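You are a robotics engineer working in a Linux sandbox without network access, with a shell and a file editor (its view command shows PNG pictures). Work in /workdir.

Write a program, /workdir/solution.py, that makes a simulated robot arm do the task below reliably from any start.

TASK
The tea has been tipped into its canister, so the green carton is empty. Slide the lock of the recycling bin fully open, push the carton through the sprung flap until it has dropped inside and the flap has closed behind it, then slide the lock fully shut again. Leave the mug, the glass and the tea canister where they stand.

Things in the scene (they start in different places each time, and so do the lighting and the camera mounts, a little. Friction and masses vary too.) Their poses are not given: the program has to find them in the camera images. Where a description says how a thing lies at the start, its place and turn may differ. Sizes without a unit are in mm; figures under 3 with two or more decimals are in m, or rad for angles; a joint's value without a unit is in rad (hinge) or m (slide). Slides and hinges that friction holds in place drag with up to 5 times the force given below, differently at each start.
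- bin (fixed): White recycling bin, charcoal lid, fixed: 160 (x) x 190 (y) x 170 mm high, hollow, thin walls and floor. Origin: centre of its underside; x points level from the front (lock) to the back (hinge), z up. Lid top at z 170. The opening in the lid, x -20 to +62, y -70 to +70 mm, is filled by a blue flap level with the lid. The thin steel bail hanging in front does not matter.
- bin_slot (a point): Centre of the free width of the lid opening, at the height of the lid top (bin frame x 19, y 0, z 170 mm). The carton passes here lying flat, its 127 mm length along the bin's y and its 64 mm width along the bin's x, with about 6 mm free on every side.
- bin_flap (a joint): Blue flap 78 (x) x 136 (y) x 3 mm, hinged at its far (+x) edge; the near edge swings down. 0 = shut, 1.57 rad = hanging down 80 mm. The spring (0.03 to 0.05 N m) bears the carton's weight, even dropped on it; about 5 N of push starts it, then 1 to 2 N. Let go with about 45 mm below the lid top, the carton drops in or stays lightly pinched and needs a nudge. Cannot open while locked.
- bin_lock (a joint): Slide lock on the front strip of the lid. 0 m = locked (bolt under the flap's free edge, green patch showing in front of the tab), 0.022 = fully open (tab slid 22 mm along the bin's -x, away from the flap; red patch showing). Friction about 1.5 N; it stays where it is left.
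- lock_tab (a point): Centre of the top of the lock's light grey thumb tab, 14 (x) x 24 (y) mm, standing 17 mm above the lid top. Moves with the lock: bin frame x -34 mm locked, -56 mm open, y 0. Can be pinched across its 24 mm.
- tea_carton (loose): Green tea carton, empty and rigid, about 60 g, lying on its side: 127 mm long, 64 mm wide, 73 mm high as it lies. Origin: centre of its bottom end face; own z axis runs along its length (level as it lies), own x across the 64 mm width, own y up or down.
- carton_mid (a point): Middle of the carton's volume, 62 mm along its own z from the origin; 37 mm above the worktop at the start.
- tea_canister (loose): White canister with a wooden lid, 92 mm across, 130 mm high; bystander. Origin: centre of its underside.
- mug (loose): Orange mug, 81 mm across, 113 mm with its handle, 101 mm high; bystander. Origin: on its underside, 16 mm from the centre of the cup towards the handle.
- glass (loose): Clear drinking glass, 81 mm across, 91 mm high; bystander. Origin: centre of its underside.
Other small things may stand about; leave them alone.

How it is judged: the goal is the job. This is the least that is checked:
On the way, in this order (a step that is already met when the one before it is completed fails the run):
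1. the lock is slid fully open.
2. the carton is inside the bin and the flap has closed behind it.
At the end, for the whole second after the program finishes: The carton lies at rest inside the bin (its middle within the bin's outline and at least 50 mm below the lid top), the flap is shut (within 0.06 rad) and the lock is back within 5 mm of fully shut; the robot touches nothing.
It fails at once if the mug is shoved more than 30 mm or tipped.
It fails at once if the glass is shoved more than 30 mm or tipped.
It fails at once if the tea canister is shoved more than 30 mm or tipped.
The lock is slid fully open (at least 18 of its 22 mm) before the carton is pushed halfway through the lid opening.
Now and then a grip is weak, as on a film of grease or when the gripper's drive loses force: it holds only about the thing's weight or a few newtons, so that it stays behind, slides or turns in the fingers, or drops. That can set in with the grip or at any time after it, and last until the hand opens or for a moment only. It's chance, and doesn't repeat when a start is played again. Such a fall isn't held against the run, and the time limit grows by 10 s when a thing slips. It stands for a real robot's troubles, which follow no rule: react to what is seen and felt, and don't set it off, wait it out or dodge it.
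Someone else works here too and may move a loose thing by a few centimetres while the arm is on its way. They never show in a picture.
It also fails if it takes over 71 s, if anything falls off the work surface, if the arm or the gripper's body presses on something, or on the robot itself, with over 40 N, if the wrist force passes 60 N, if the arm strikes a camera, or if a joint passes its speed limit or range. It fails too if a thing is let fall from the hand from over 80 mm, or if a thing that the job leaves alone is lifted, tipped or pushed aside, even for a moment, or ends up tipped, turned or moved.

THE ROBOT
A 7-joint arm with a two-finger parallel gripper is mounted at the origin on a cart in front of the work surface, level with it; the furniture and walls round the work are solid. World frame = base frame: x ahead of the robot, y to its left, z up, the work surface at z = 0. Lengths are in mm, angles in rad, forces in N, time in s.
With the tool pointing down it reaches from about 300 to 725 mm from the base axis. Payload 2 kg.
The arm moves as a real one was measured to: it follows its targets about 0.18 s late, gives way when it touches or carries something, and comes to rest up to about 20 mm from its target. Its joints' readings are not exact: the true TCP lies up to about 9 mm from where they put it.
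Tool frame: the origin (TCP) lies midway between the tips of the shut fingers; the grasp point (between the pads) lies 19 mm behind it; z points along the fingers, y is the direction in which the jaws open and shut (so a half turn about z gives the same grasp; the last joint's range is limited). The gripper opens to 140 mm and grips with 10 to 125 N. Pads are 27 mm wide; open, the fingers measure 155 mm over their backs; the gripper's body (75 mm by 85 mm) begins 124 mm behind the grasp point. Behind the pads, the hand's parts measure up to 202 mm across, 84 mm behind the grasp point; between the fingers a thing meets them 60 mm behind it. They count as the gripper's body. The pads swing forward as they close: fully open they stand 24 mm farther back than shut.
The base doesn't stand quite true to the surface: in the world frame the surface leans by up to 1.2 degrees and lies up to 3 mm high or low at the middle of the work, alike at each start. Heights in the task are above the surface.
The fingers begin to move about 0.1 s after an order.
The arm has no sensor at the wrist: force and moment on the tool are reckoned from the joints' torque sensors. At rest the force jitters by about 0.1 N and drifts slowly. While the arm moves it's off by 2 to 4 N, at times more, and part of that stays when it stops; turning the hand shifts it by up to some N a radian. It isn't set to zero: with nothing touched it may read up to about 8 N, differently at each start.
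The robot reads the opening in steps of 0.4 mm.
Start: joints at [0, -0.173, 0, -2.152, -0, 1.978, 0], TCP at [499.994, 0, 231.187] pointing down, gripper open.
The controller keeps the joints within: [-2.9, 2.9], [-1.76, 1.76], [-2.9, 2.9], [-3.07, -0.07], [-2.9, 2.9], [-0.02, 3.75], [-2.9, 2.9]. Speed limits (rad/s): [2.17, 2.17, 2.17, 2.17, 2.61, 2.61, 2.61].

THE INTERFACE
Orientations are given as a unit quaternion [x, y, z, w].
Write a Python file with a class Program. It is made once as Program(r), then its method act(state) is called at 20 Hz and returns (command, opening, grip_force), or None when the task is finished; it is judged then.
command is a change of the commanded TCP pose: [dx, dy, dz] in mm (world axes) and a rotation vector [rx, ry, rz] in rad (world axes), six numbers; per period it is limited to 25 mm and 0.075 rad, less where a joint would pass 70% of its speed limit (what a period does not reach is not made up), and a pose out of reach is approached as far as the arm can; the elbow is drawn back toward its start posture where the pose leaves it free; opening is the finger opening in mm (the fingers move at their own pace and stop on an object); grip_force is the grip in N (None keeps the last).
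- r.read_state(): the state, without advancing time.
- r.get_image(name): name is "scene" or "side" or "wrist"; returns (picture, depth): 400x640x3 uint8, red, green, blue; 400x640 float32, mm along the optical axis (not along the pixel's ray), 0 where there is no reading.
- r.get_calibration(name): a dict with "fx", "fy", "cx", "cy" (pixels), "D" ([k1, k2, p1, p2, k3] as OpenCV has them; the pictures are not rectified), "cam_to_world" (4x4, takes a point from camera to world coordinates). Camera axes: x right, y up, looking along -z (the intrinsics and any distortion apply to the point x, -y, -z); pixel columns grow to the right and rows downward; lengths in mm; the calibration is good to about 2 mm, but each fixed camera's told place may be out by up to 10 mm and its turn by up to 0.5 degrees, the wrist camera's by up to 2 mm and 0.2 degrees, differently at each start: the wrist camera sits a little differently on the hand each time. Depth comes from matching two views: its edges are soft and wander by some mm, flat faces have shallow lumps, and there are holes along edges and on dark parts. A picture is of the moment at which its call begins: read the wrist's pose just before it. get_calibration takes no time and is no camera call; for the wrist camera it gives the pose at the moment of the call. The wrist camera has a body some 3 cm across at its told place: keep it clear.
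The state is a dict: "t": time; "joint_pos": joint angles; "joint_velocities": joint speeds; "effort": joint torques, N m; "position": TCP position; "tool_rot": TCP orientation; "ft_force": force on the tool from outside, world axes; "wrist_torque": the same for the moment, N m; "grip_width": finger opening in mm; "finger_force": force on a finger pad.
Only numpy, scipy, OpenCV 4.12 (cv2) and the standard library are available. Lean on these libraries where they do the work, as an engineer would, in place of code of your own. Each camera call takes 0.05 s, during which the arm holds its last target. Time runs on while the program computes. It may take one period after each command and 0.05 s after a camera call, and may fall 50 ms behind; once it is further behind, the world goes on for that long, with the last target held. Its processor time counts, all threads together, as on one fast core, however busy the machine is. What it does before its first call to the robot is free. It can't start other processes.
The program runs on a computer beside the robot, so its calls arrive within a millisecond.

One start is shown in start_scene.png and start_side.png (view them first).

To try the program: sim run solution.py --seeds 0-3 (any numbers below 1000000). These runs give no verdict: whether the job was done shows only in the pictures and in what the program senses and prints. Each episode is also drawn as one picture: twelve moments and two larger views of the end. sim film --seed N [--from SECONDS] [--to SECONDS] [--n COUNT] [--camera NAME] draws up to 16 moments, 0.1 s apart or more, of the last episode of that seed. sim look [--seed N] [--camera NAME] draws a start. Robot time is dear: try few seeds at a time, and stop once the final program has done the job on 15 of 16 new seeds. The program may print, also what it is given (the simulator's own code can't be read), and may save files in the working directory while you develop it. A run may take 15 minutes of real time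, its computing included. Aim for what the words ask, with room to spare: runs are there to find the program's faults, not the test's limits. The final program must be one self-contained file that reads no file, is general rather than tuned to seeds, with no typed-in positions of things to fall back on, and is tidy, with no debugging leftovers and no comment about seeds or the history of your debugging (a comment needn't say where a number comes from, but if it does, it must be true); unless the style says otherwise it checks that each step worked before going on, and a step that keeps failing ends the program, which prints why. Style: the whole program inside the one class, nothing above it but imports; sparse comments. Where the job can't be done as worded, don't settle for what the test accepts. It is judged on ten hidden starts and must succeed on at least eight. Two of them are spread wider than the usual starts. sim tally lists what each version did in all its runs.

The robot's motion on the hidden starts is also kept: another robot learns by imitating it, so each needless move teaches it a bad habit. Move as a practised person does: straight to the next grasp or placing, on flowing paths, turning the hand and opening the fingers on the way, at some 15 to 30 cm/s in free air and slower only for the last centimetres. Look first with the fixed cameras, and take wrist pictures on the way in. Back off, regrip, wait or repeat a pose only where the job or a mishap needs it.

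View /workdir/start_scene.png

View /workdir/start_side.png

```bash
cd /workdir; ls -la; sim --help; sim run --help; sim look --help; sim film --help; nproc; python3 -c "import matplotlib; print(matplotlib.__version__)"
```

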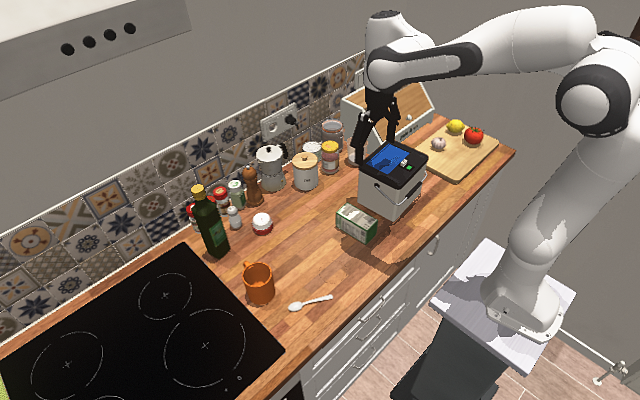

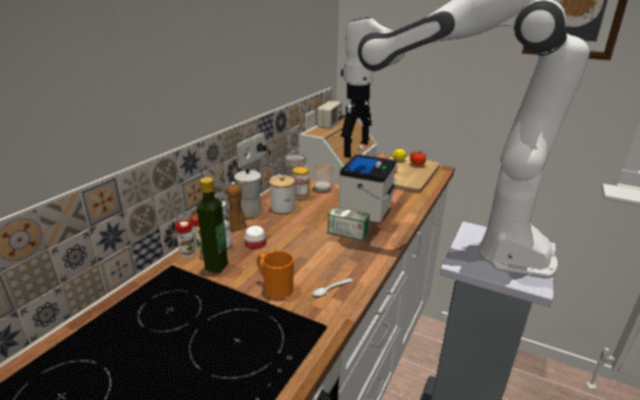

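```text
total 812
drwxr-xr-x  3 agent agent   4096 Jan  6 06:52 .
drwxr-xr-x 23 root  root    4096 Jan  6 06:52 ..
drwxr-xr-x  2 agent agent   4096 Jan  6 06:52 pics
-rw-r--r--  1 agent agent 426121 Jan  1  1970 start_scene.png
-rw-r--r--  1 agent agent 385563 Jan  1  1970 start_side.png
usage: sim [-h] {run,look,film,tally} ...

positional arguments:
  {run,look,film,tally}

options:
  -h, --help            show this help message and exit
usage: sim run [-h] [--seeds SEEDS] [--film] program

positional arguments:
  program

options:
  -h, --help     show this help message and exit
  --seeds SEEDS
  --film
usage: sim look [-h] [--seed SEED] [--camera CAMERA]

options:
  -h, --help       show this help message and exit
  --seed SEED
  --camera CAMERA
usage: sim film [-h] [--seed SEED] [--from START] [--to STOP] [--n N]
                [--camera CAMERA]

options:
  -h, --help       show this help message and exit
  --seed SEED
  --from START
  --to STOP
  --n N
  --camera CAMERA
4
Traceback (most recent call last):
  File "<string>", line 1, in <module>
    import matplotlib; print(matplotlib.__version__)
    ^^^^^^^^^^^^^^^^^
ModuleNotFoundError: No module named 'matplotlib'
```

```bash
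cd /workdir; mkdir -p d; cat > grab.py <<'E'
import numpy as np, pickle, os, glob
class Program:
    def __init__(s,r):
        s.r=r
        out={'state':r.read_state()}
        for n in ('scene','side','wrist'):
            c=r.get_calibration(n); out[n]=(r.get_image(n),c)
        k=len(glob.glob('/workdir/d/g*.pkl'))
        pickle.dump(out,open('/workdir/d/g%d.pkl'%k,'wb'))
        print(k,out['state'])
        for n in ('scene','side','wrist'): print(n,out[n][1])
    def act(s,st): return None
E
sim run grab.py --seeds 0; ls d pics; python3 -c "import cv2,scipy;print(cv2.__version__,scipy.__version__)"
```

```text
seed 0: ran (1.5 s, 0.05 s of it while the program computed)
  peaks (forces smoothed over 0.04 s; joint_speed as a share of its limit): {'wrist_N': 0.08, 'joint_speed': 0.0}
  printed:
    0 {'t': 0.0, 'joint_pos': array([-3.94142053e-06, -1.70835042e-01,  7.68406518e-06, -2.15162107e+00,
           -1.81982780e-07,  1.97845877e+00,  7.44699144e-06]), 'joint_velocities': array([-0.00066414, -0.00044063, -0.00045328, -0.00019557,  0.0001059 ,
            0.00131892,  0.00015946]), 'effort': array([ -1.99717139, -29.13046434,  -2.22238356,  25.79040818,
             0.11778118,   2.43041647,  -0.1250841 ]), 'position': array([4.99821056e+02, 1.62786540e-03, 2.29956075e+02]), 'tool_rot': array([ 9.99999323e-01, -1.87268801e-06, -1.16362892e-03,  7.43103271e-07]), 'ft_force': array([ 2.53206384,  3.35296089, -5.51965139]), 'wrist_torque': array([ 0.29255344, -0.36997645, -0.09254909]), 'finger_force': 0.0, 'grip_width': 139.97799999999998}
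    scene {'fx': 382.678502321617, 'fy': 382.678502321617, 'cx': 324.73224771025804, 'cy': 195.48410098135093, 'D': array([-0.05489178,  0.        ,  0.        ,  0.        ,  0.        ]), 'cam_to_world': array([[-7.37293020e-01,  4.59109540e-01, -4.95598056e-01,
            -4.58088031e+01],
           [-6.74464740e-01, -5.42236044e-01,  5.01076228e-01,
             7.22532230e+02],
           [-3.86822527e-02,  7.03703419e-01,  7.09440047e-01,
             9.69191651e+02],
           [ 0.00000000e+00,  0.00000000e+00,  0.00000000e+00,
             1.00000000e+00]])}
    side {'fx': 419.77699829063306, 'fy': 419.77699829063306, 'cx': 316.9641495051615, 'cy': 196.83581373429354, 'D': array([-0.02534366,  0.        ,  0.        ,  0.        ,  0.        ]), 'cam_to_world': array([[-8.84361455e-01,  1.84258216e-01, -4.28898270e-01,
            -2.92066750e+01],
           [-4.65886488e-01, -4.05933184e-01,  7.86236625e-01,
             1.21043970e+03],
           [-2.92334824e-02,  8.95135275e-01,  4.44835074e-01,
             7.33994211e+02],
           [ 0.00000000e+00,  0.00000000e+00,  0.00000000e+00,
             1.00000000e+00]])}
    wrist {'fx': 352.4438879614981, 'fy': 352.4438879614981, 'cx': 321.0213161983671, 'cy': 201.78465323517798, 'D': array([-0.03986865,  0.        ,  0.        ,  0.        ,  0.        ]), 'cam_to_world': array([[-9.55374491e-04, -9.73515060e-01, -2.28620898e-01,
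             4.23688596e+02],
           [ 9.99999344e-01, -1.07444341e-03,  3.96345988e-04,
            -2.40193239e+01],
           [-6.31489005e-04, -2.28620369e-01,  9.73515448e-01,
             4.54069468e+02],
           [ 0.00000000e+00,  0.00000000e+00,  0.00000000e+00,
             1.00000000e+00]])}
1 run
d:
g0.pkl

pics:
4.12.0 1.16.1
```

```bash
cd /workdir; sim run grab.py --seeds 1-7 | grep -c seed; ls d pics; cat > v.py <<'E'
import pickle,cv2,numpy as np,sys
rows=[]
for k in range(8):
    g=pickle.load(open(f'd/g{k}.pkl','rb'))
    rows.append(np.hstack([g[n][0][0][...,::-1] for n in ('scene','side','wrist')]))
cv2.imwrite('d/a.png',np.vstack(rows[:4]));cv2.imwrite('d/b.png',np.vstack(rows[4:]))
g=pickle.load(open(f'd/g0.pkl','rb'))
cv2.imwrite('d/c.png',np.hstack([cv2.applyColorMap(np.clip(g[n][0][1]/s,0,255).astype('u1'),cv2.COLORMAP_TURBO) for n,s in (('scene',8),('side',8),('wrist',2.5))]))
E
python3 v.py
```

View /workdir/d/a.png

View /workdir/d/b.png

View /workdir/d/c.png

```text
7
d:
g0.pkl
g1.pkl
g2.pkl
g3.pkl
g4.pkl
g5.pkl
g6.pkl
g7.pkl

pics:
```

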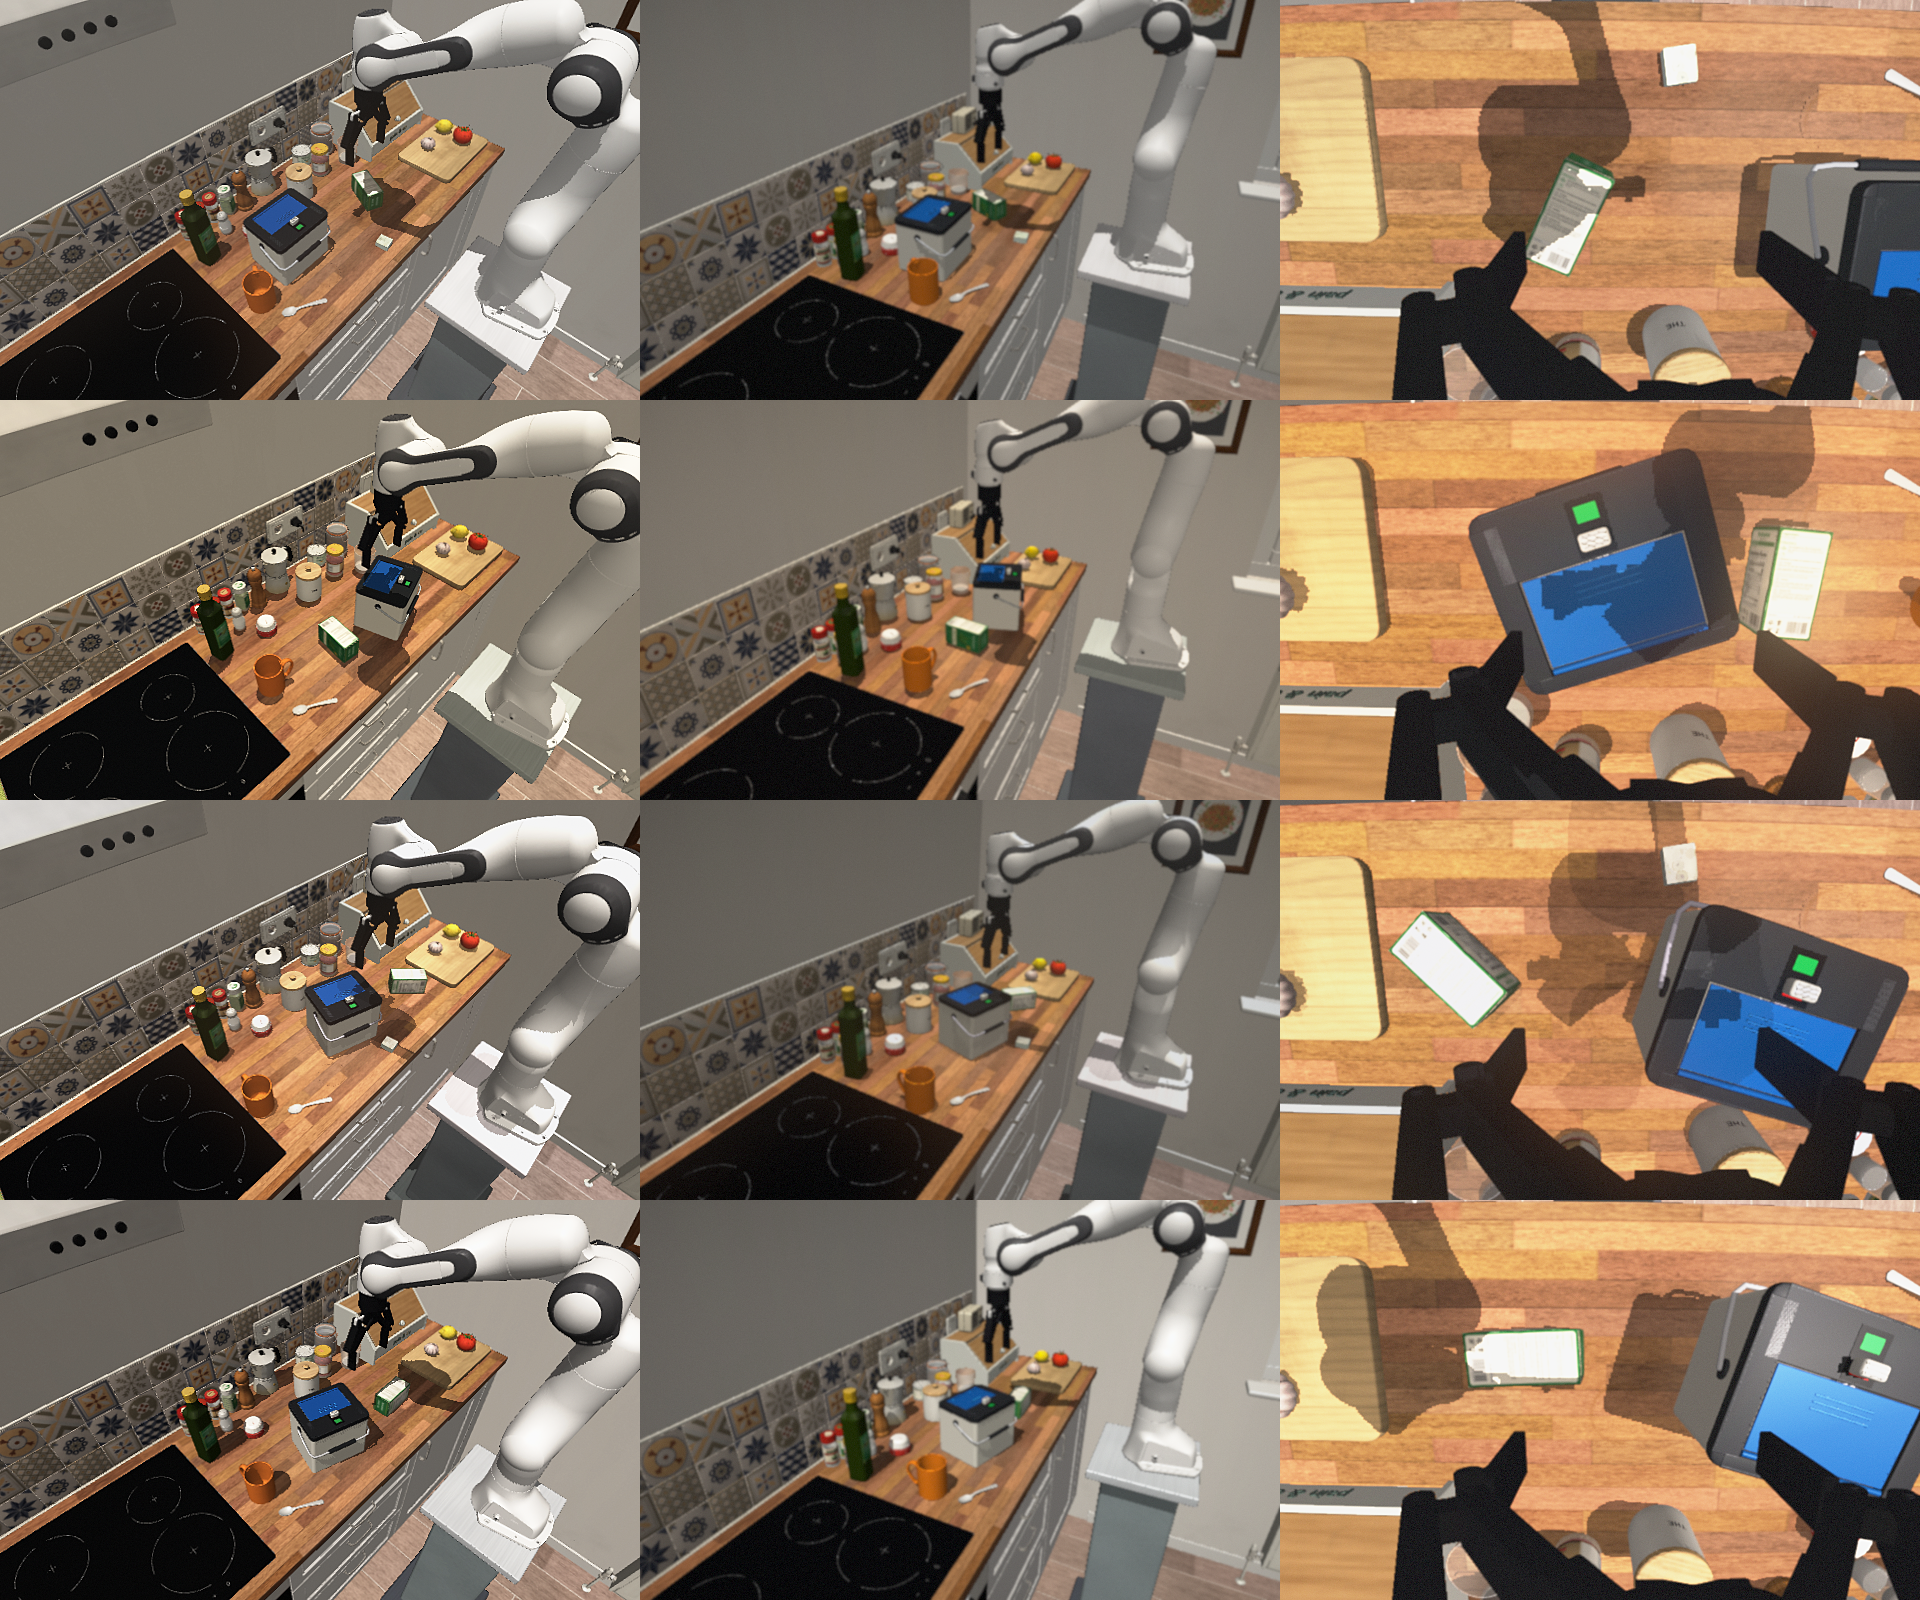

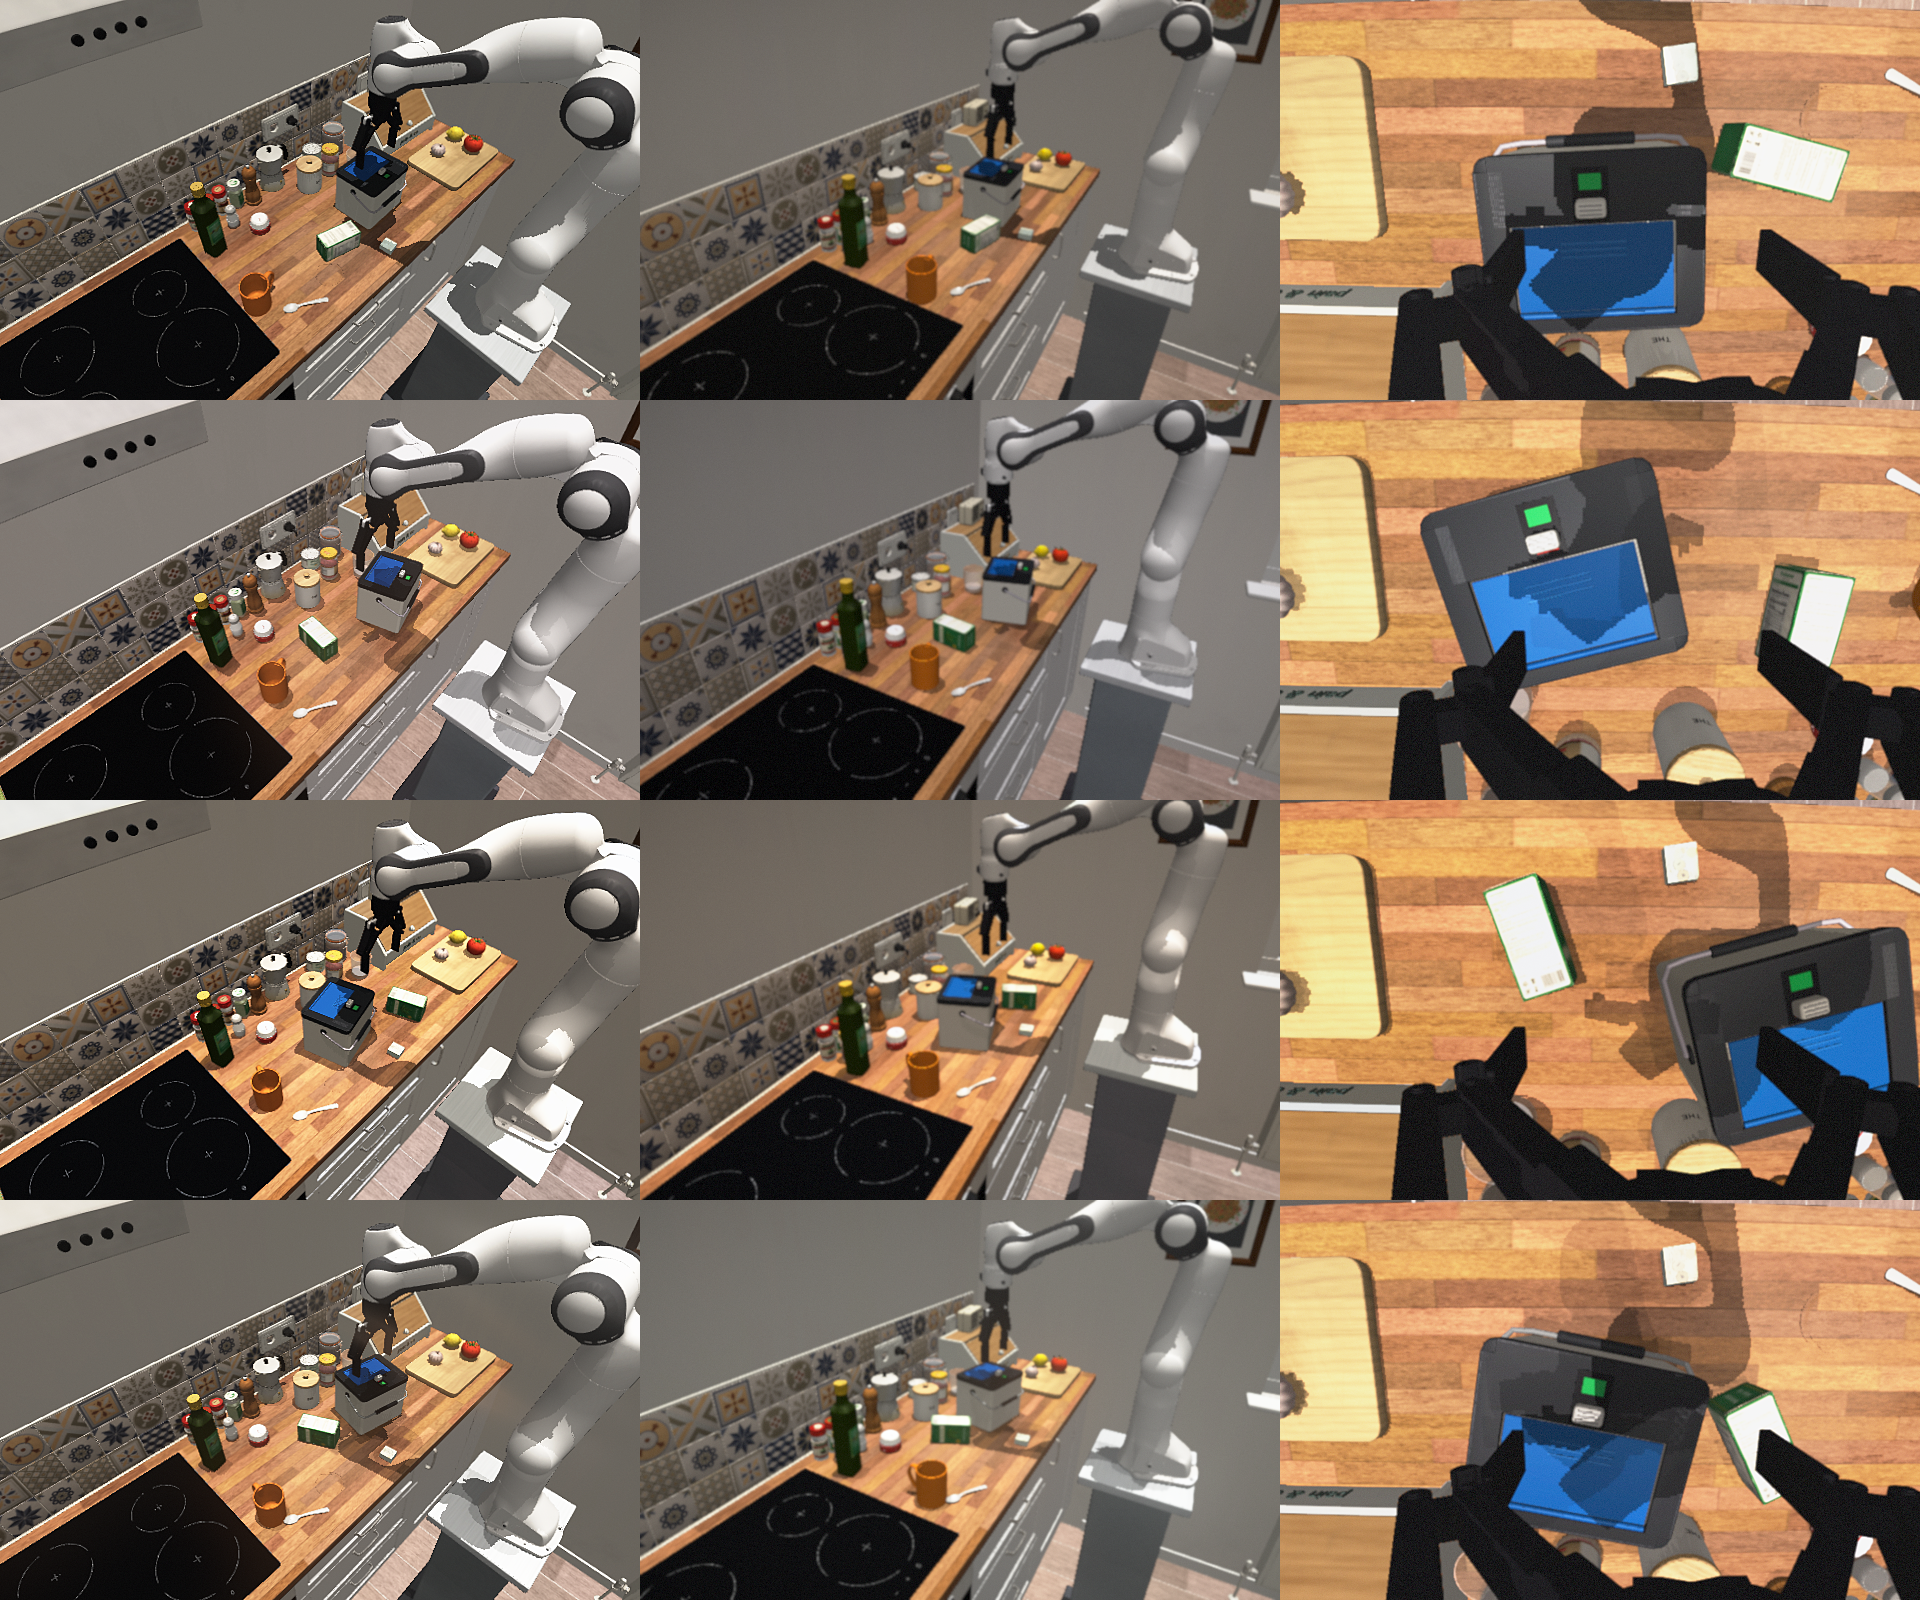

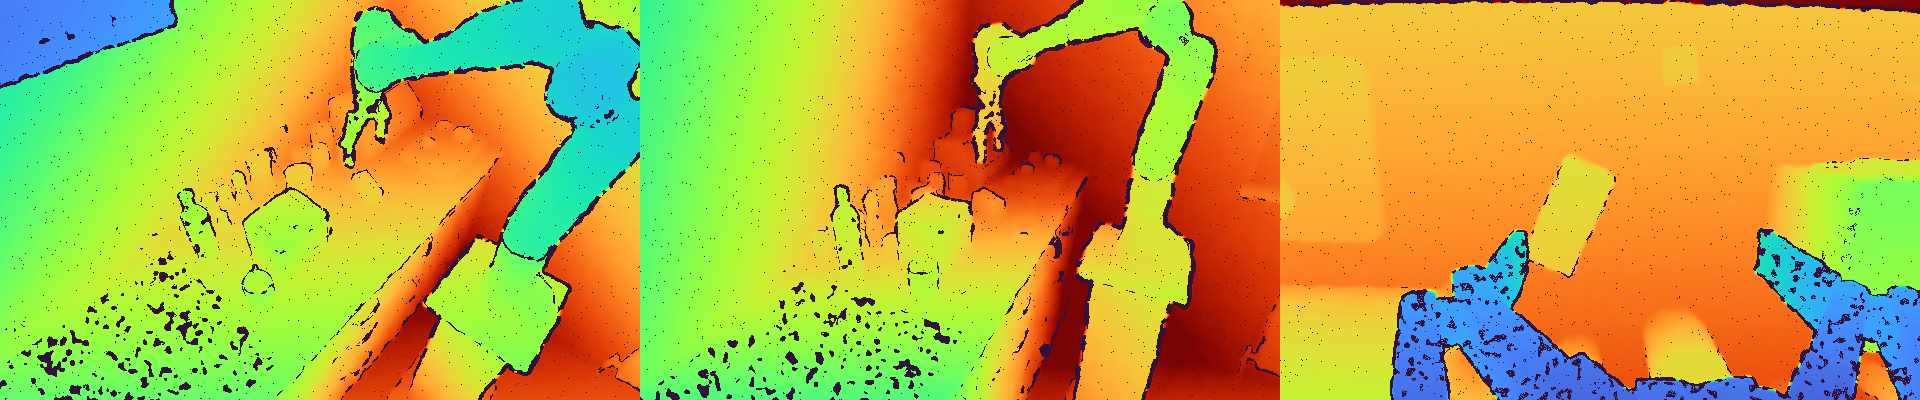

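```bash
cd /workdir; cat > u.py <<'E'
import pickle,cv2,numpy as np
def cloud(im,c):
    rgb,d=im
    K=np.array([[c['fx'],0,c['cx']],[0,c['fy'],c['cy']],[0,0,1]])
    uv=np.dstack(np.meshgrid(np.arange(640.),np.arange(400.))).reshape(-1,1,2)
    n=cv2.undistortPoints(uv,K,c['D']).reshape(400,640,2)
    P=np.dstack([n[...,0]*d,-n[...,1]*d,-d]); T=c['cam_to_world']
    return P@T[:3,:3].T+T[:3,3]
E
cat > v2.py <<'E'
from u import *
rows=[]
for k in range(8):
    g=pickle.load(open(f'd/g{k}.pkl','rb')); row=[]
    for n in ('scene','wrist'):
        P=cloud(*g[n]); ok=(g[n][0][1]>0)&(P[...,2]<200)&(P[...,2]>-20)
        p=P[ok]; col=g[n][0][0][ok][:,::-1]; o=np.argsort(p[:,2]); p=p[o]; col=col[o]
        im=np.zeros((300,450,3),'u1')
        r=((850-p[:,0])/2).astype(int); c=((450-p[:,1])/2).astype(int); m=(r>=0)&(r<299)&(c>=0)&(c<449)
        for a in (0,1):
          for b in (0,1): im[r[m]+a,c[m]+b]=col[m]
        row.append(im)
        hsv=cv2.cvtColor(g[n][0][0],cv2.COLOR_RGB2HSV)
        bl=(hsv[...,0]>98)&(hsv[...,0]<118)&(hsv[...,1]>140)&(hsv[...,2]>50)&ok&(P[...,2]>140)
        t=p[(abs(p[:,2])<15)&(p[:,0]>330)&(p[:,0]<700)&(abs(p[:,1])<300)]
        A=np.c_[t[:,0]-500,t[:,1],np.ones(len(t))]; w=np.linalg.lstsq(A,t[:,2],rcond=None)[0]
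        print(k,n,np.median(P[bl],0).round(1),P[bl][:,2].std().round(1),'table',np.degrees(w[:2]).round(2),w[2].round(1),(A@w-t[:,2]).std().round(1))
    rows.append(np.hstack(row))
cv2.imwrite('d/a.png',np.hstack([np.vstack(rows[:4]),np.vstack(rows[4:])]))
E
python3 v2.py
```

View /workdir/d/a.png

```text
0 scene [564.5 295.4 168.9] 2.4 table [0.27 1.14] -6.4 4.4
0 wrist [552.4 239.  171.8] 2.8 table [ 1.11 -0.32] 3.7 1.2
1 scene [494.7   1.5 158.6] 2.6 table [0.72 0.62] -7.3 4.9
1 wrist [489.7 -15.  170.7] 2.0 table [ 1.16 -0.2 ] 2.0 1.6
2 scene [530.6 130.1 170. ] 2.3 table [0.58 0.73] -0.0 4.3
2 wrist [521.8  97.7 170.9] 3.2 table [ 1.16 -0.21] 3.1 1.4
3 scene [505.1 193.9 164.3] 2.1 table [0.64 0.71] -6.2 5.6
3 wrist [513.1 184.9 171.3] 2.7 table [ 1.08 -0.08] 2.9 1.3
4 scene [542.  -14.1 171.3] 5.0 table [0.7  0.57] 3.5 3.4
4 wrist [550.5 -26.6 174.4] 2.1 table [ 1.13 -0.26] 5.5 1.2
5 scene [502.1 -40.4 171.8] 2.3 table [0.93 0.93] 3.2 3.3
5 wrist [493.2 -48.4 173.3] 2.7 table [ 1.15 -0.24] 5.1 1.2
6 scene [553.7 167.9 167.9] 2.6 table [0.7 0.6] -3.5 4.5
6 wrist [536.3 170.6 170. ] 2.9 table [ 1.09 -0.15] 0.8 1.6
7 scene [539.1 -40.4 163.3] 4.7 table [0.67 0.57] -4.4 4.7
7 wrist [554.3 -37.7 173.4] 2.3 table [ 1.22 -0.13] 3.7 1.3
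```

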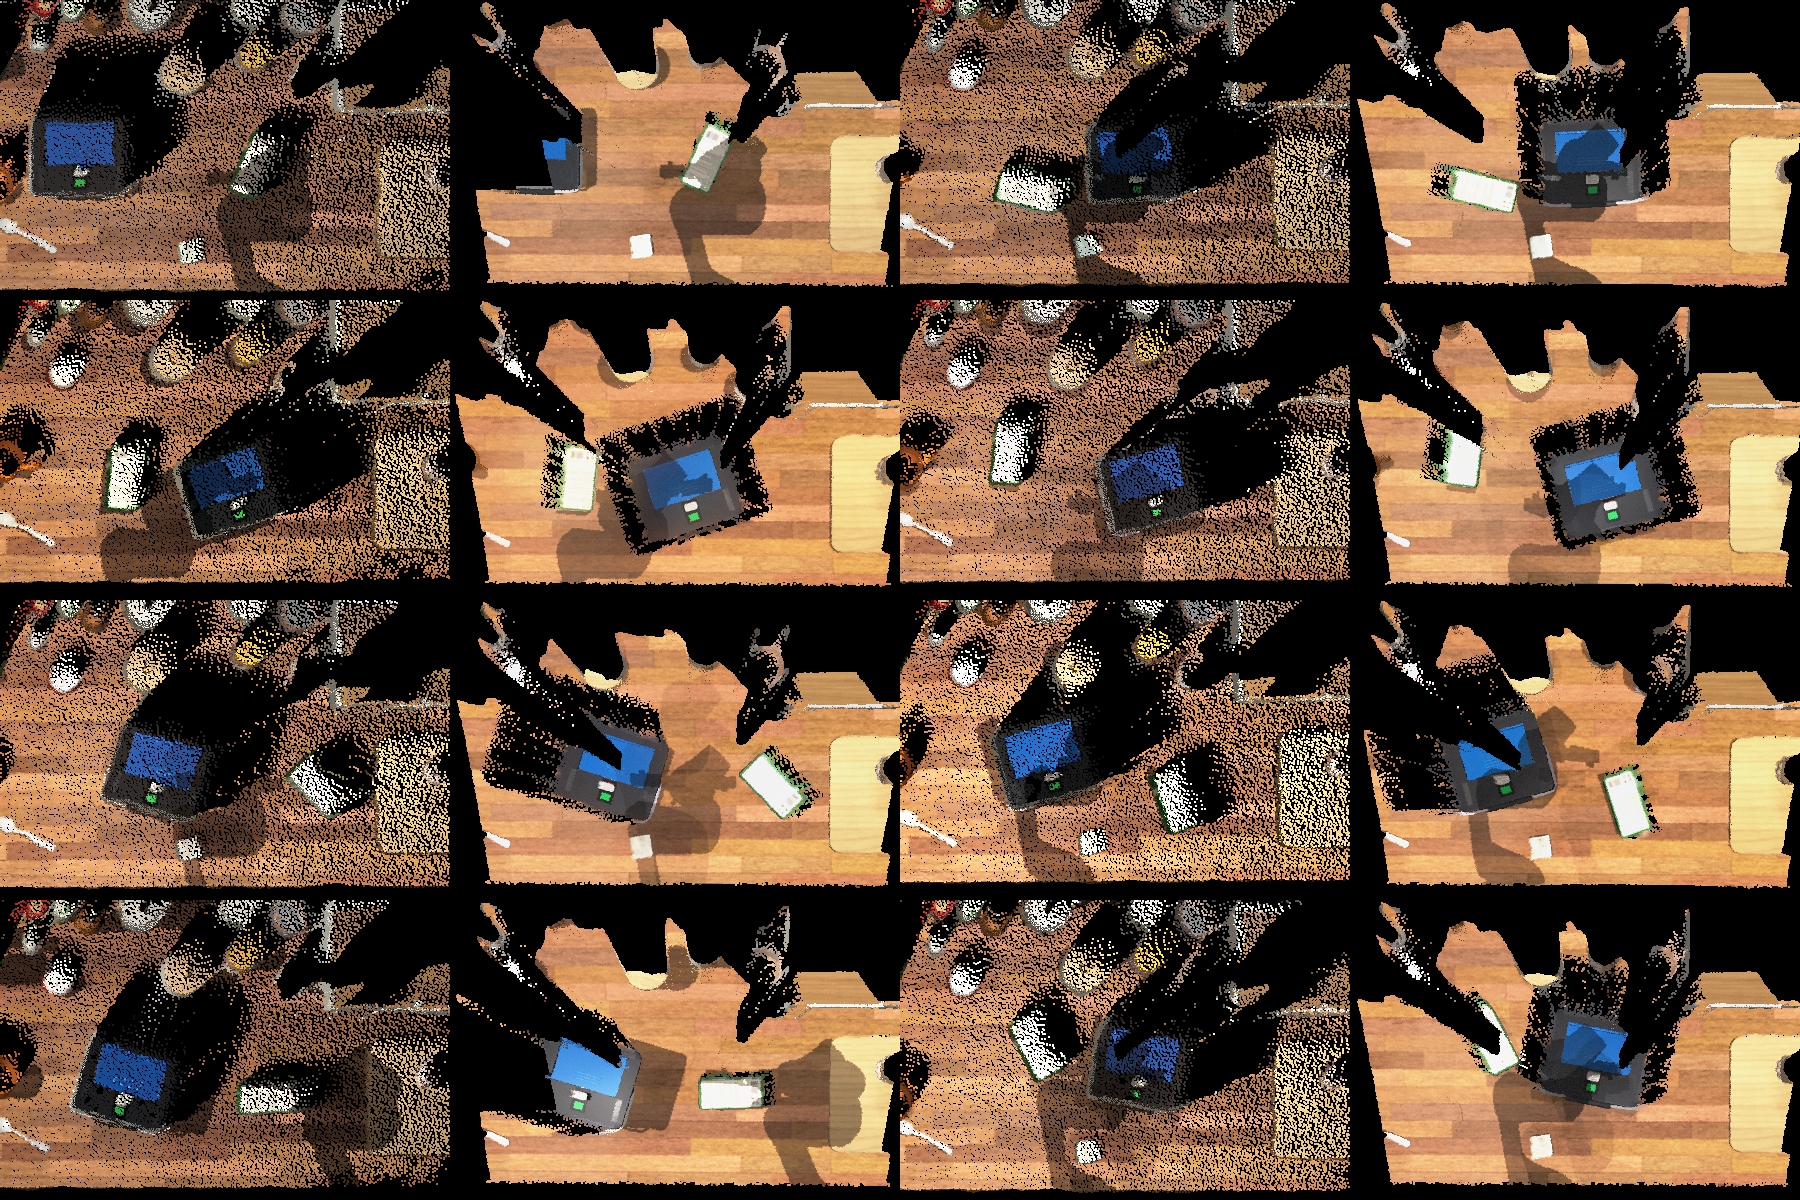

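```bash
cd /workdir; cat > ident.py <<'E'
import numpy as np, pickle
from scipy.spatial.transform import Rotation as R
class Program:
    def __init__(s,r):
        s.r=r; s.g=s.run(); s.log=[]; s.ims=[]
        st=r.read_state(); s.p=st['position'].copy(); s.y=0; s.o=140
    def mv(s,d,dy,T,w):
        n=int(T*20); f=lambda u:u**3*(10-15*u+6*u*u)
        for i in range(n):
            k=f((i+1)/n)-f(i/n); s.p=s.p+np.array(d)*k; s.y+=dy*k
            yield (np.r_[np.array(d)*k,0,0,dy*k],s.o,40)
        for i in range(int(w*20)): yield (np.zeros(6),s.o,40)
        st=s.r.read_state(); c=s.r.get_calibration('wrist'); s.ims.append((st,s.r.get_image('wrist'),c))
    def run(s):
        s.o=0
        yield from s.mv([0,150,30],0,1,1)
        s.o=64
        yield from s.mv([0,-300,0],1.5,1.6,1)
        s.o=90
        yield from s.mv([0,0,-120],0,1,1)
        yield from s.mv([5,0,0],0,.3,.7)
        yield from s.mv([5,0,0],0,.3,.7)
        yield from s.mv([-5,0,0],0,.3,.7)
        yield from s.mv([0,5,0],0,.3,.7)
        yield from s.mv([0,0,120],0,1,1)
        s.o=30
        yield from s.mv([50,300,0],-3,2.2,1)
    def act(s,st):
        s.log.append((st,s.p.copy(),s.y))
        c=next(s.g,None)
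        if c is None: pickle.dump((s.log,s.ims),open('/workdir/d/id.pkl','wb'))
        return c
E
sim run ident.py --seeds 0; cat > v3.py <<'E'
from u import *
from scipy.spatial.transform import Rotation as R
np.set_printoptions(precision=1,suppress=True,linewidth=200)
L,I=pickle.load(open('d/id.pkl','rb'))
for st,p,y in L[::3]:
    e=(R.from_quat(st['tool_rot'])*(R.from_rotvec([0,0,y])*R.from_quat([1,0,0,0])).inv()).as_rotvec()
    print('%.2f'%st['t'],p,st['position']-p,np.degrees(e),st['ft_force'],'%.1f'%st['grip_width'])
for st,im,c in I:
    Rt=R.from_quat(st['tool_rot']).as_matrix(); print(Rt.T@(c['cam_to_world'][:3,3]-st['position']))
cv2.imwrite('d/a.png',np.vstack([np.hstack([I[k][1][0][...,::-1] for k in ks]) for ks in ((0,1),(2,8))]))
E
python3 v3.py
```

View /workdir/d/a.png

```text
seed 0: ran (17.55 s)
  peaks (forces smoothed over 0.04 s; joint_speed as a share of its limit): {'wrist_N': 1.84, 'joint_speed': 0.71}
seed 0 drawn, picture: /workdir/pics/film_9_0.png
1 run
0.00 [499.8   0.  230. ] [0. 0. 0.] [-0.   0.1 -0. ] [ 2.5  3.4 -5.5] 140.0
0.15 [499.8   4.  230.8] [ 0.  -4.  -0.8] [ 0.   0.1 -0. ] [ 2.7  3.4 -6. ] 130.0
0.30 [499.8  24.5 234.8] [  0.  -23.7  -4.9] [-0.   0.1  0.1] [ 2.3  1.6 -5.7] 92.7
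0.45 [499.8  61.  242.2] [ -0.1 -48.8 -12.1] [-0.1  0.1  0.6] [ 2.2 -0.5 -6.3] 55.1
0.60 [499.8 102.4 250.4] [  1.3 -57.9 -16.9] [-0.3 -0.3  0.8] [ 2.5  1.  -7.7] 17.5
0.75 [499.8 134.5 256.9] [  1.  -45.9 -14.3] [-0.5 -0.9  1. ] [ 2.6  3.8 -6.9] 0.0
0.90 [499.8 148.7 259.7] [ -0.9 -22.8  -7.8] [-0.5 -1.3  1.2] [ 2.2  4.4 -5.8] 0.0
1.05 [499.8 150.  260. ] [-0.9 -5.  -3.6] [-0.5 -1.4  1.3] [ 2.6  4.1 -6.1] 0.0
1.20 [499.8 150.  260. ] [ 0.6 -2.3 -3.7] [-0.4 -1.3  1.2] [ 2.8  3.2 -6.2] 0.0
1.35 [499.8 150.  260. ] [ 1.7 -3.5 -4.8] [-0.4 -1.2  1.1] [ 2.6  3.1 -5.3] 0.0
1.50 [499.8 150.  260. ] [ 2.  -4.4 -5. ] [-0.4 -1.1  1. ] [ 2.5  4.  -5.7] 0.0
1.65 [499.8 150.  260. ] [ 2.  -4.2 -4.8] [-0.3 -1.1  1. ] [ 2.9  4.2 -5.7] 0.0
1.80 [499.8 150.  260. ] [ 1.9 -3.8 -4.7] [-0.3 -1.1  1. ] [ 3.   3.9 -6. ] 0.0
1.95 [499.8 150.  260. ] [ 1.8 -3.6 -4.7] [-0.3 -1.1  1. ] [ 3.3  4.  -6. ] 0.0
2.15 [499.8 149.3 260. ] [ 1.8 -2.7 -4.6] [-0.2 -1.1  0.9] [ 3.2  4.  -6.5] 0.0
2.30 [499.8 141.1 260. ] [ 1.7  5.4 -4.6] [-0.1 -1.1 -1.5] [ 2.9  4.5 -6.3] 34.7
2.45 [499.8 118.9 260. ] [ 2.2 23.9 -4.6] [-0.1 -1.  -6.9] [ 2.3  6.2 -6.5] 63.7
2.60 [499.8  82.3 260. ] [ 5.  45.2 -4.8] [  0.1  -0.7 -12.2] [ 1.8  6.3 -6.6] 64.1
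2.75 [499.8  34.8 260. ] [ 9.8 62.2 -4.8] [  0.4  -0.3 -16.7] [-0.1  5.6 -6.3] 64.1
2.90 [499.8 -17.5 260. ] [13.  70.8 -4.7] [  0.5  -0.2 -20.9] [-0.   5.  -6.1] 64.1
3.05 [499.8 -67.4 260. ] [13.  72.7 -4.3] [  0.5  -0.2 -24.3] [-0.1  4.4 -7. ] 64.1
3.20 [ 499.8 -108.2  260. ] [10.9 67.9 -4. ] [  0.6  -0.3 -24.8] [-3.2  2.7 -5.9] 64.1
3.35 [ 499.8 -135.4  260. ] [ 6.1 55.5 -5. ] [  0.7  -0.2 -21.6] [-4.5  1.4 -5.8] 64.1
3.50 [ 499.8 -147.9  260. ] [ 0.7 39.4 -5.7] [  0.9  -0.2 -16.9] [-6.1  1.9 -5.6] 64.1
3.65 [ 499.8 -150.   260. ] [-2.3 27.4 -5.4] [  1.   -0.3 -12.8] [-5.7  0.6 -7.2] 64.1
3.80 [ 499.8 -150.   260. ] [-2.6 24.4 -5. ] [  0.9  -0.4 -11.2] [-5.6  0.9 -7.3] 64.1
3.95 [ 499.8 -150.   260. ] [-2.3 25.5 -4.8] [  0.9  -0.4 -10.7] [-5.9  0.6 -7.1] 64.1
4.10 [ 499.8 -150.   260. ] [-2.2 26.1 -4.9] [  0.7  -0.4 -10.6] [-6.   0.5 -6.9] 64.1
4.25 [ 499.8 -150.   260. ] [-2.3 25.5 -4.9] [  0.6  -0.3 -10.5] [-5.6  0.8 -6.7] 64.1
4.40 [ 499.8 -150.   260. ] [-2.5 24.7 -4.9] [  0.5  -0.3 -10.5] [-5.9  0.8 -7.2] 64.1
4.55 [ 499.8 -150.   260. ] [-2.7 24.2 -4.9] [  0.4  -0.3 -10.5] [-5.6  0.9 -6.9] 64.1
4.75 [ 499.8 -150.   259.8] [-2.8 23.7 -4.8] [  0.3  -0.3 -10.5] [-5.7  0.8 -6.9] 64.1
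4.90 [ 499.8 -150.   253. ] [-2.9 23.3  1.9] [  0.2  -0.3 -10.5] [-5.8  1.  -6.8] 86.3
5.05 [ 499.8 -150.   231.7] [-3.4 22.8 21. ] [  0.1  -0.  -10.5] [-5.7  0.6 -5.4] 89.9
5.20 [ 499.8 -150.   200. ] [-4.5 22.1 40.7] [  0.    0.6 -10.5] [-6.7 -0.6 -3.4] 89.9
5.35 [ 499.8 -150.   168.2] [-3.1 20.6 44.2] [ -0.2   0.8 -10.4] [-5.5  0.6 -4.3] 89.9
5.50 [ 499.8 -150.   146.9] [-3.6 19.5 30.2] [ -0.5   1.1 -10.3] [-5.1 -0.3 -6.2] 89.9
5.65 [ 499.8 -150.   140.1] [-5.3 19.2  9.2] [ -0.6   1.5 -10.3] [-5.9  0.  -6.4] 89.9
5.80 [ 499.8 -150.   140. ] [-6.4 19.1 -2.9] [ -0.6   1.8 -10.3] [-5.1  0.1 -6.2] 89.9
5.95 [ 499.8 -150.   140. ] [-6.1 19.1 -3.7] [ -0.6   1.7 -10.3] [-5.  -0.  -5.5] 89.9
6.10 [ 499.8 -150.   140. ] [-5.9 19.  -3.6] [ -0.6   1.7 -10.3] [-5.2  0.4 -5.4] 89.9
6.25 [ 499.8 -150.   140. ] [-5.9 19.  -3.6] [ -0.6   1.7 -10.3] [-5.1  0.2 -5.6] 89.9
6.40 [ 499.8 -150.   140. ] [-5.9 19.  -3.6] [ -0.6   1.7 -10.3] [-5.2  0.1 -5.6] 89.9
6.55 [ 499.8 -150.   140. ] [-5.9 19.1 -3.6] [ -0.6   1.7 -10.3] [-5.1  0.2 -5.6] 89.9
6.70 [ 499.8 -150.   140. ] [-5.9 19.1 -3.6] [ -0.6   1.7 -10.3] [-5.1  0.2 -5.7] 89.9
6.90 [ 502.3 -150.   140. ] [-8.4 19.1 -3.6] [ -0.6   1.7 -10.3] [-5.3  0.1 -5.5] 89.9
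7.05 [ 504.8 -150.   140. ] [-10.3  19.4  -3.5] [ -0.6   1.6 -10.3] [-5.4 -0.2 -5.9] 89.9
7.20 [ 504.8 -150.   140. ] [-9.6 20.1 -3.4] [ -0.5   1.5 -10.2] [-5.6  0.4 -6.1] 89.9
7.35 [ 504.8 -150.   140. ] [-9.5 20.4 -3.4] [ -0.5   1.5 -10.2] [-5.4  0.2 -6.1] 89.9
7.50 [ 504.8 -150.   140. ] [-9.5 20.3 -3.4] [ -0.5   1.5 -10.2] [-5.3 -0.1 -6.3] 89.9
7.65 [ 504.8 -150.   140. ] [-9.5 20.2 -3.3] [ -0.5   1.5 -10.2] [-5.2  0.1 -6.2] 89.9
7.85 [ 505. -150.  140.] [-9.7 20.2 -3.3] [ -0.5   1.5 -10.2] [-5.2  0.1 -6.3] 89.9
8.00 [ 508.8 -150.   140. ] [-13.4  20.2  -3.3] [ -0.5   1.5 -10.3] [-5.2  0.2 -6.3] 89.9
8.15 [ 509.8 -150.   140. ] [-13.6  20.7  -2.9] [ -0.5   1.4 -10.2] [-5.2  0.4 -6.4] 89.9
8.30 [ 509.8 -150.   140. ] [-12.3  21.1  -2. ] [ -0.5   1.3 -10.2] [-5.6  0.1 -6.3] 89.9
8.45 [ 509.8 -150.   140. ] [-12.   21.1  -1.9] [ -0.5   1.3 -10.2] [-5.7  0.1 -6. ] 89.9
8.60 [ 509.8 -150.   140. ] [-12.   20.9  -2. ] [ -0.5   1.3 -10.2] [-5.7 -0.  -6.1] 89.9
8.75 [ 509.8 -150.   140. ] [-12.1  20.9  -2.1] [ -0.5   1.3 -10.2] [-5.8  0.  -6.3] 89.9
8.95 [ 508.8 -150.   140. ] [-11.   20.9  -2.1] [ -0.5   1.3 -10.2] [-5.8  0.1 -6.1] 89.9
9.10 [ 505. -150.  140.] [-7.3 20.8 -2.1] [ -0.5   1.3 -10.2] [-5.8  0.2 -6.2] 89.9
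9.25 [ 504.8 -150.   140. ] [-7.3 20.1 -2.1] [ -0.5   1.3 -10.3] [-5.7  0.3 -5.8] 89.9
9.40 [ 504.8 -150.   140. ] [-7.4 19.7 -2.1] [ -0.5   1.3 -10.3] [-5.2  0.4 -5.9] 89.9
9.55 [ 504.8 -150.   140. ] [-7.4 19.7 -2.1] [ -0.5   1.3 -10.3] [-5.4  0.5 -5.8] 89.9
9.70 [ 504.8 -150.   140. ] [-7.3 19.8 -2.1] [ -0.6   1.3 -10.3] [-5.5  0.2 -5.8] 89.9
9.85 [ 504.8 -150.   140. ] [-7.3 19.8 -2.1] [ -0.6   1.3 -10.3] [-5.3  0.3 -5.7] 89.9
10.05 [ 504.8 -147.5  140. ] [-7.3 17.3 -2.1] [ -0.6   1.3 -10.3] [-5.5  0.  -5.8] 89.9
10.20 [ 504.8 -145.   140. ] [-7.  16.  -2.1] [ -0.5   1.3 -10.2] [-5.4 -0.6 -5.8] 89.9
10.35 [ 504.8 -145.   140. ] [-6.3 18.7 -2.1] [-0.5  1.3 -9.9] [-5.1 -1.2 -5.6] 89.9
10.50 [ 504.8 -145.   140. ] [-6.1 19.5 -2.1] [-0.5  1.3 -9.8] [-5.1 -0.9 -5.6] 89.9
10.65 [ 504.8 -145.   140. ] [-6.2 19.3 -2.1] [-0.5  1.3 -9.8] [-5.  -0.9 -5.5] 89.9
10.80 [ 504.8 -145.   140. ] [-6.2 19.2 -2.1] [-0.5  1.3 -9.9] [-5.1 -0.7 -5.5] 89.9
11.00 [ 504.8 -145.   140.1] [-6.2 19.2 -2.2] [-0.5  1.3 -9.9] [-4.9 -0.7 -5.6] 89.9
11.15 [ 504.8 -145.   146.9] [-6.2 19.2 -9. ] [-0.5  1.3 -9.9] [-5.  -0.8 -5.6] 89.9
11.30 [ 504.8 -145.   168.2] [ -5.4  19.  -29.4] [-0.5  1.2 -9.9] [-6.  -0.4 -6.7] 89.9
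11.45 [ 504.8 -145.   200. ] [ -0.3  17.8 -50.3] [-0.6  0.5 -9.9] [-5.4  0.  -9. ] 89.9
11.60 [ 504.8 -145.   231.7] [  1.3  17.3 -54.4] [-0.6  0.5 -9.9] [-5.5  0.4 -7.5] 89.9
11.75 [ 504.8 -145.   253. ] [  1.8  17.2 -39.6] [ -0.6   0.2 -10. ] [-4.6 -0.7 -6.8] 89.9
11.90 [ 504.8 -145.   259.8] [  1.5  17.5 -17.3] [ -0.7  -0.2 -10. ] [-3.7 -0.3 -6.6] 89.9
12.05 [ 504.8 -145.   260. ] [ 1.7 17.7 -5.1] [ -0.7  -0.5 -10. ] [-4.7 -0.4 -7.3] 89.9
12.20 [ 504.8 -145.   260. ] [ 1.5 17.8 -4.5] [ -0.7  -0.5 -10. ] [-4.2 -0.3 -8. ] 89.9
12.35 [ 504.8 -145.   260. ] [ 1.3 17.8 -4.5] [ -0.7  -0.4 -10. ] [-4.3 -0.2 -8. ] 89.9
12.50 [ 504.8 -145.   260. ] [ 1.3 17.7 -4.5] [ -0.7  -0.4 -10. ] [-4.2 -0.2 -7.8] 89.9
12.65 [ 504.8 -145.   260. ] [ 1.3 17.7 -4.5] [ -0.7  -0.4 -10. ] [-4.2 -0.1 -7.9] 89.9
12.80 [ 504.8 -145.   260. ] [ 1.3 17.7 -4.5] [ -0.7  -0.4 -10. ] [-4.3 -0.  -7.8] 89.9
12.95 [ 504.8 -145.   260. ] [ 1.3 17.7 -4.5] [ -0.7  -0.4 -10. ] [-4.4 -0.1 -8. ] 89.9
13.15 [ 505.  -144.1  260. ] [ 1.1 16.8 -4.5] [-0.7 -0.4 -9.5] [-4.1 -0.2 -8. ] 80.2
13.30 [ 505.8 -138.9  260. ] [ 0.3 12.1 -4.5] [-0.6 -0.4 -6.5] [-4.5 -0.9 -8.1] 42.6
13.45 [ 507.9 -126.6  260. ] [-1.   3.1 -4.5] [-0.5 -0.4 -1.3] [-6.3 -0.7 -6.7] 30.1
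13.60 [ 511.3 -106.3  260. ] [-2.1 -7.1 -4.5] [-0.5 -0.4  4.3] [-5.1 -1.4 -6. ] 30.1
13.75 [515.9 -78.6 260. ] [ -3.  -16.4  -4.6] [-0.5 -0.4  9.9] [-2.9 -0.1 -6.7] 30.1
13.90 [521.5 -45.  260. ] [ -4.4 -23.9  -4.8] [-0.6 -0.3 17. ] [-4.3  2.5 -5.5] 30.1
14.05 [527.7  -7.8 260. ] [ -7.3 -28.9  -5. ] [-0.7 -0.3 26.1] [-2.   3.  -6.3] 30.1
14.20 [534.1  30.4 260. ] [-10.2 -32.3  -4.4] [-0.9 -0.3 35.9] [-1.1  2.4 -6.3] 30.1
14.35 [540.1  66.8 260. ] [-11.2 -33.4  -3.5] [-1.1 -0.4 44.8] [ 1.1  2.9 -6.6] 30.1
14.50 [545.4  98.6 260. ] [-10.9 -30.4  -3.4] [-1.  -0.6 51. ] [ 2.   3.1 -5.4] 30.1
14.65 [549.6 123.9 260. ] [ -9.5 -23.   -3.7] [-0.7 -0.9 53.2] [ 3.9  2.4 -7.5] 30.1
14.80 [552.6 141.5 260. ] [ -8.1 -12.4  -4.1] [-0.2 -1.1 50.8] [ 5.1  1.6 -6.1] 30.1
14.95 [554.2 151.3 260. ] [-6.4 -2.6 -4.4] [ 0.  -1.1 45.9] [ 5.8  1.1 -6.3] 30.1
15.10 [554.8 154.7 260. ] [-4.6  6.2 -4.8] [ 0.2 -1.  41.3] [ 5.5  0.5 -5.4] 30.1
15.25 [554.8 155.  260. ] [-3.2 11.  -5. ] [ 0.3 -0.9 38.4] [ 5.5 -0.5 -5.2] 30.1
15.40 [554.8 155.  260. ] [-2.2 10.6 -4.9] [ 0.4 -0.9 37.5] [ 5.3 -0.7 -5.9] 30.1
15.55 [554.8 155.  260. ] [-1.6  9.3 -4.7] [ 0.3 -0.9 37.3] [ 5.1 -0.6 -6.2] 30.1
15.70 [554.8 155.  260. ] [-1.5  9.  -4.6] [ 0.3 -0.9 37.2] [ 5.4 -0.2 -6. ] 30.1
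15.85 [554.8 155.  260. ] [-1.5  9.2 -4.6] [ 0.3 -0.8 37.2] [ 5.4 -0.1 -6. ] 30.1
16.00 [554.8 155.  260. ] [-1.5  9.2 -4.6] [ 0.2 -0.8 37.2] [ 5.5 -0.  -6.1] 30.1
16.15 [554.8 155.  260. ] [-1.5  9.  -4.7] [ 0.2 -0.8 37.2] [ 5.4 -0.  -6.1] 30.1
[ -76.7   24.  -223.9]
[ -76.7   24.  -223.9]
[ -76.7   24.  -223.9]
[ -76.7   24.  -223.9]
[ -76.7   24.  -223.9]
[ -76.7   24.  -223.9]
[ -76.7   24.  -223.9]
[ -76.7   24.  -223.9]
[ -76.7   24.  -223.9]
```

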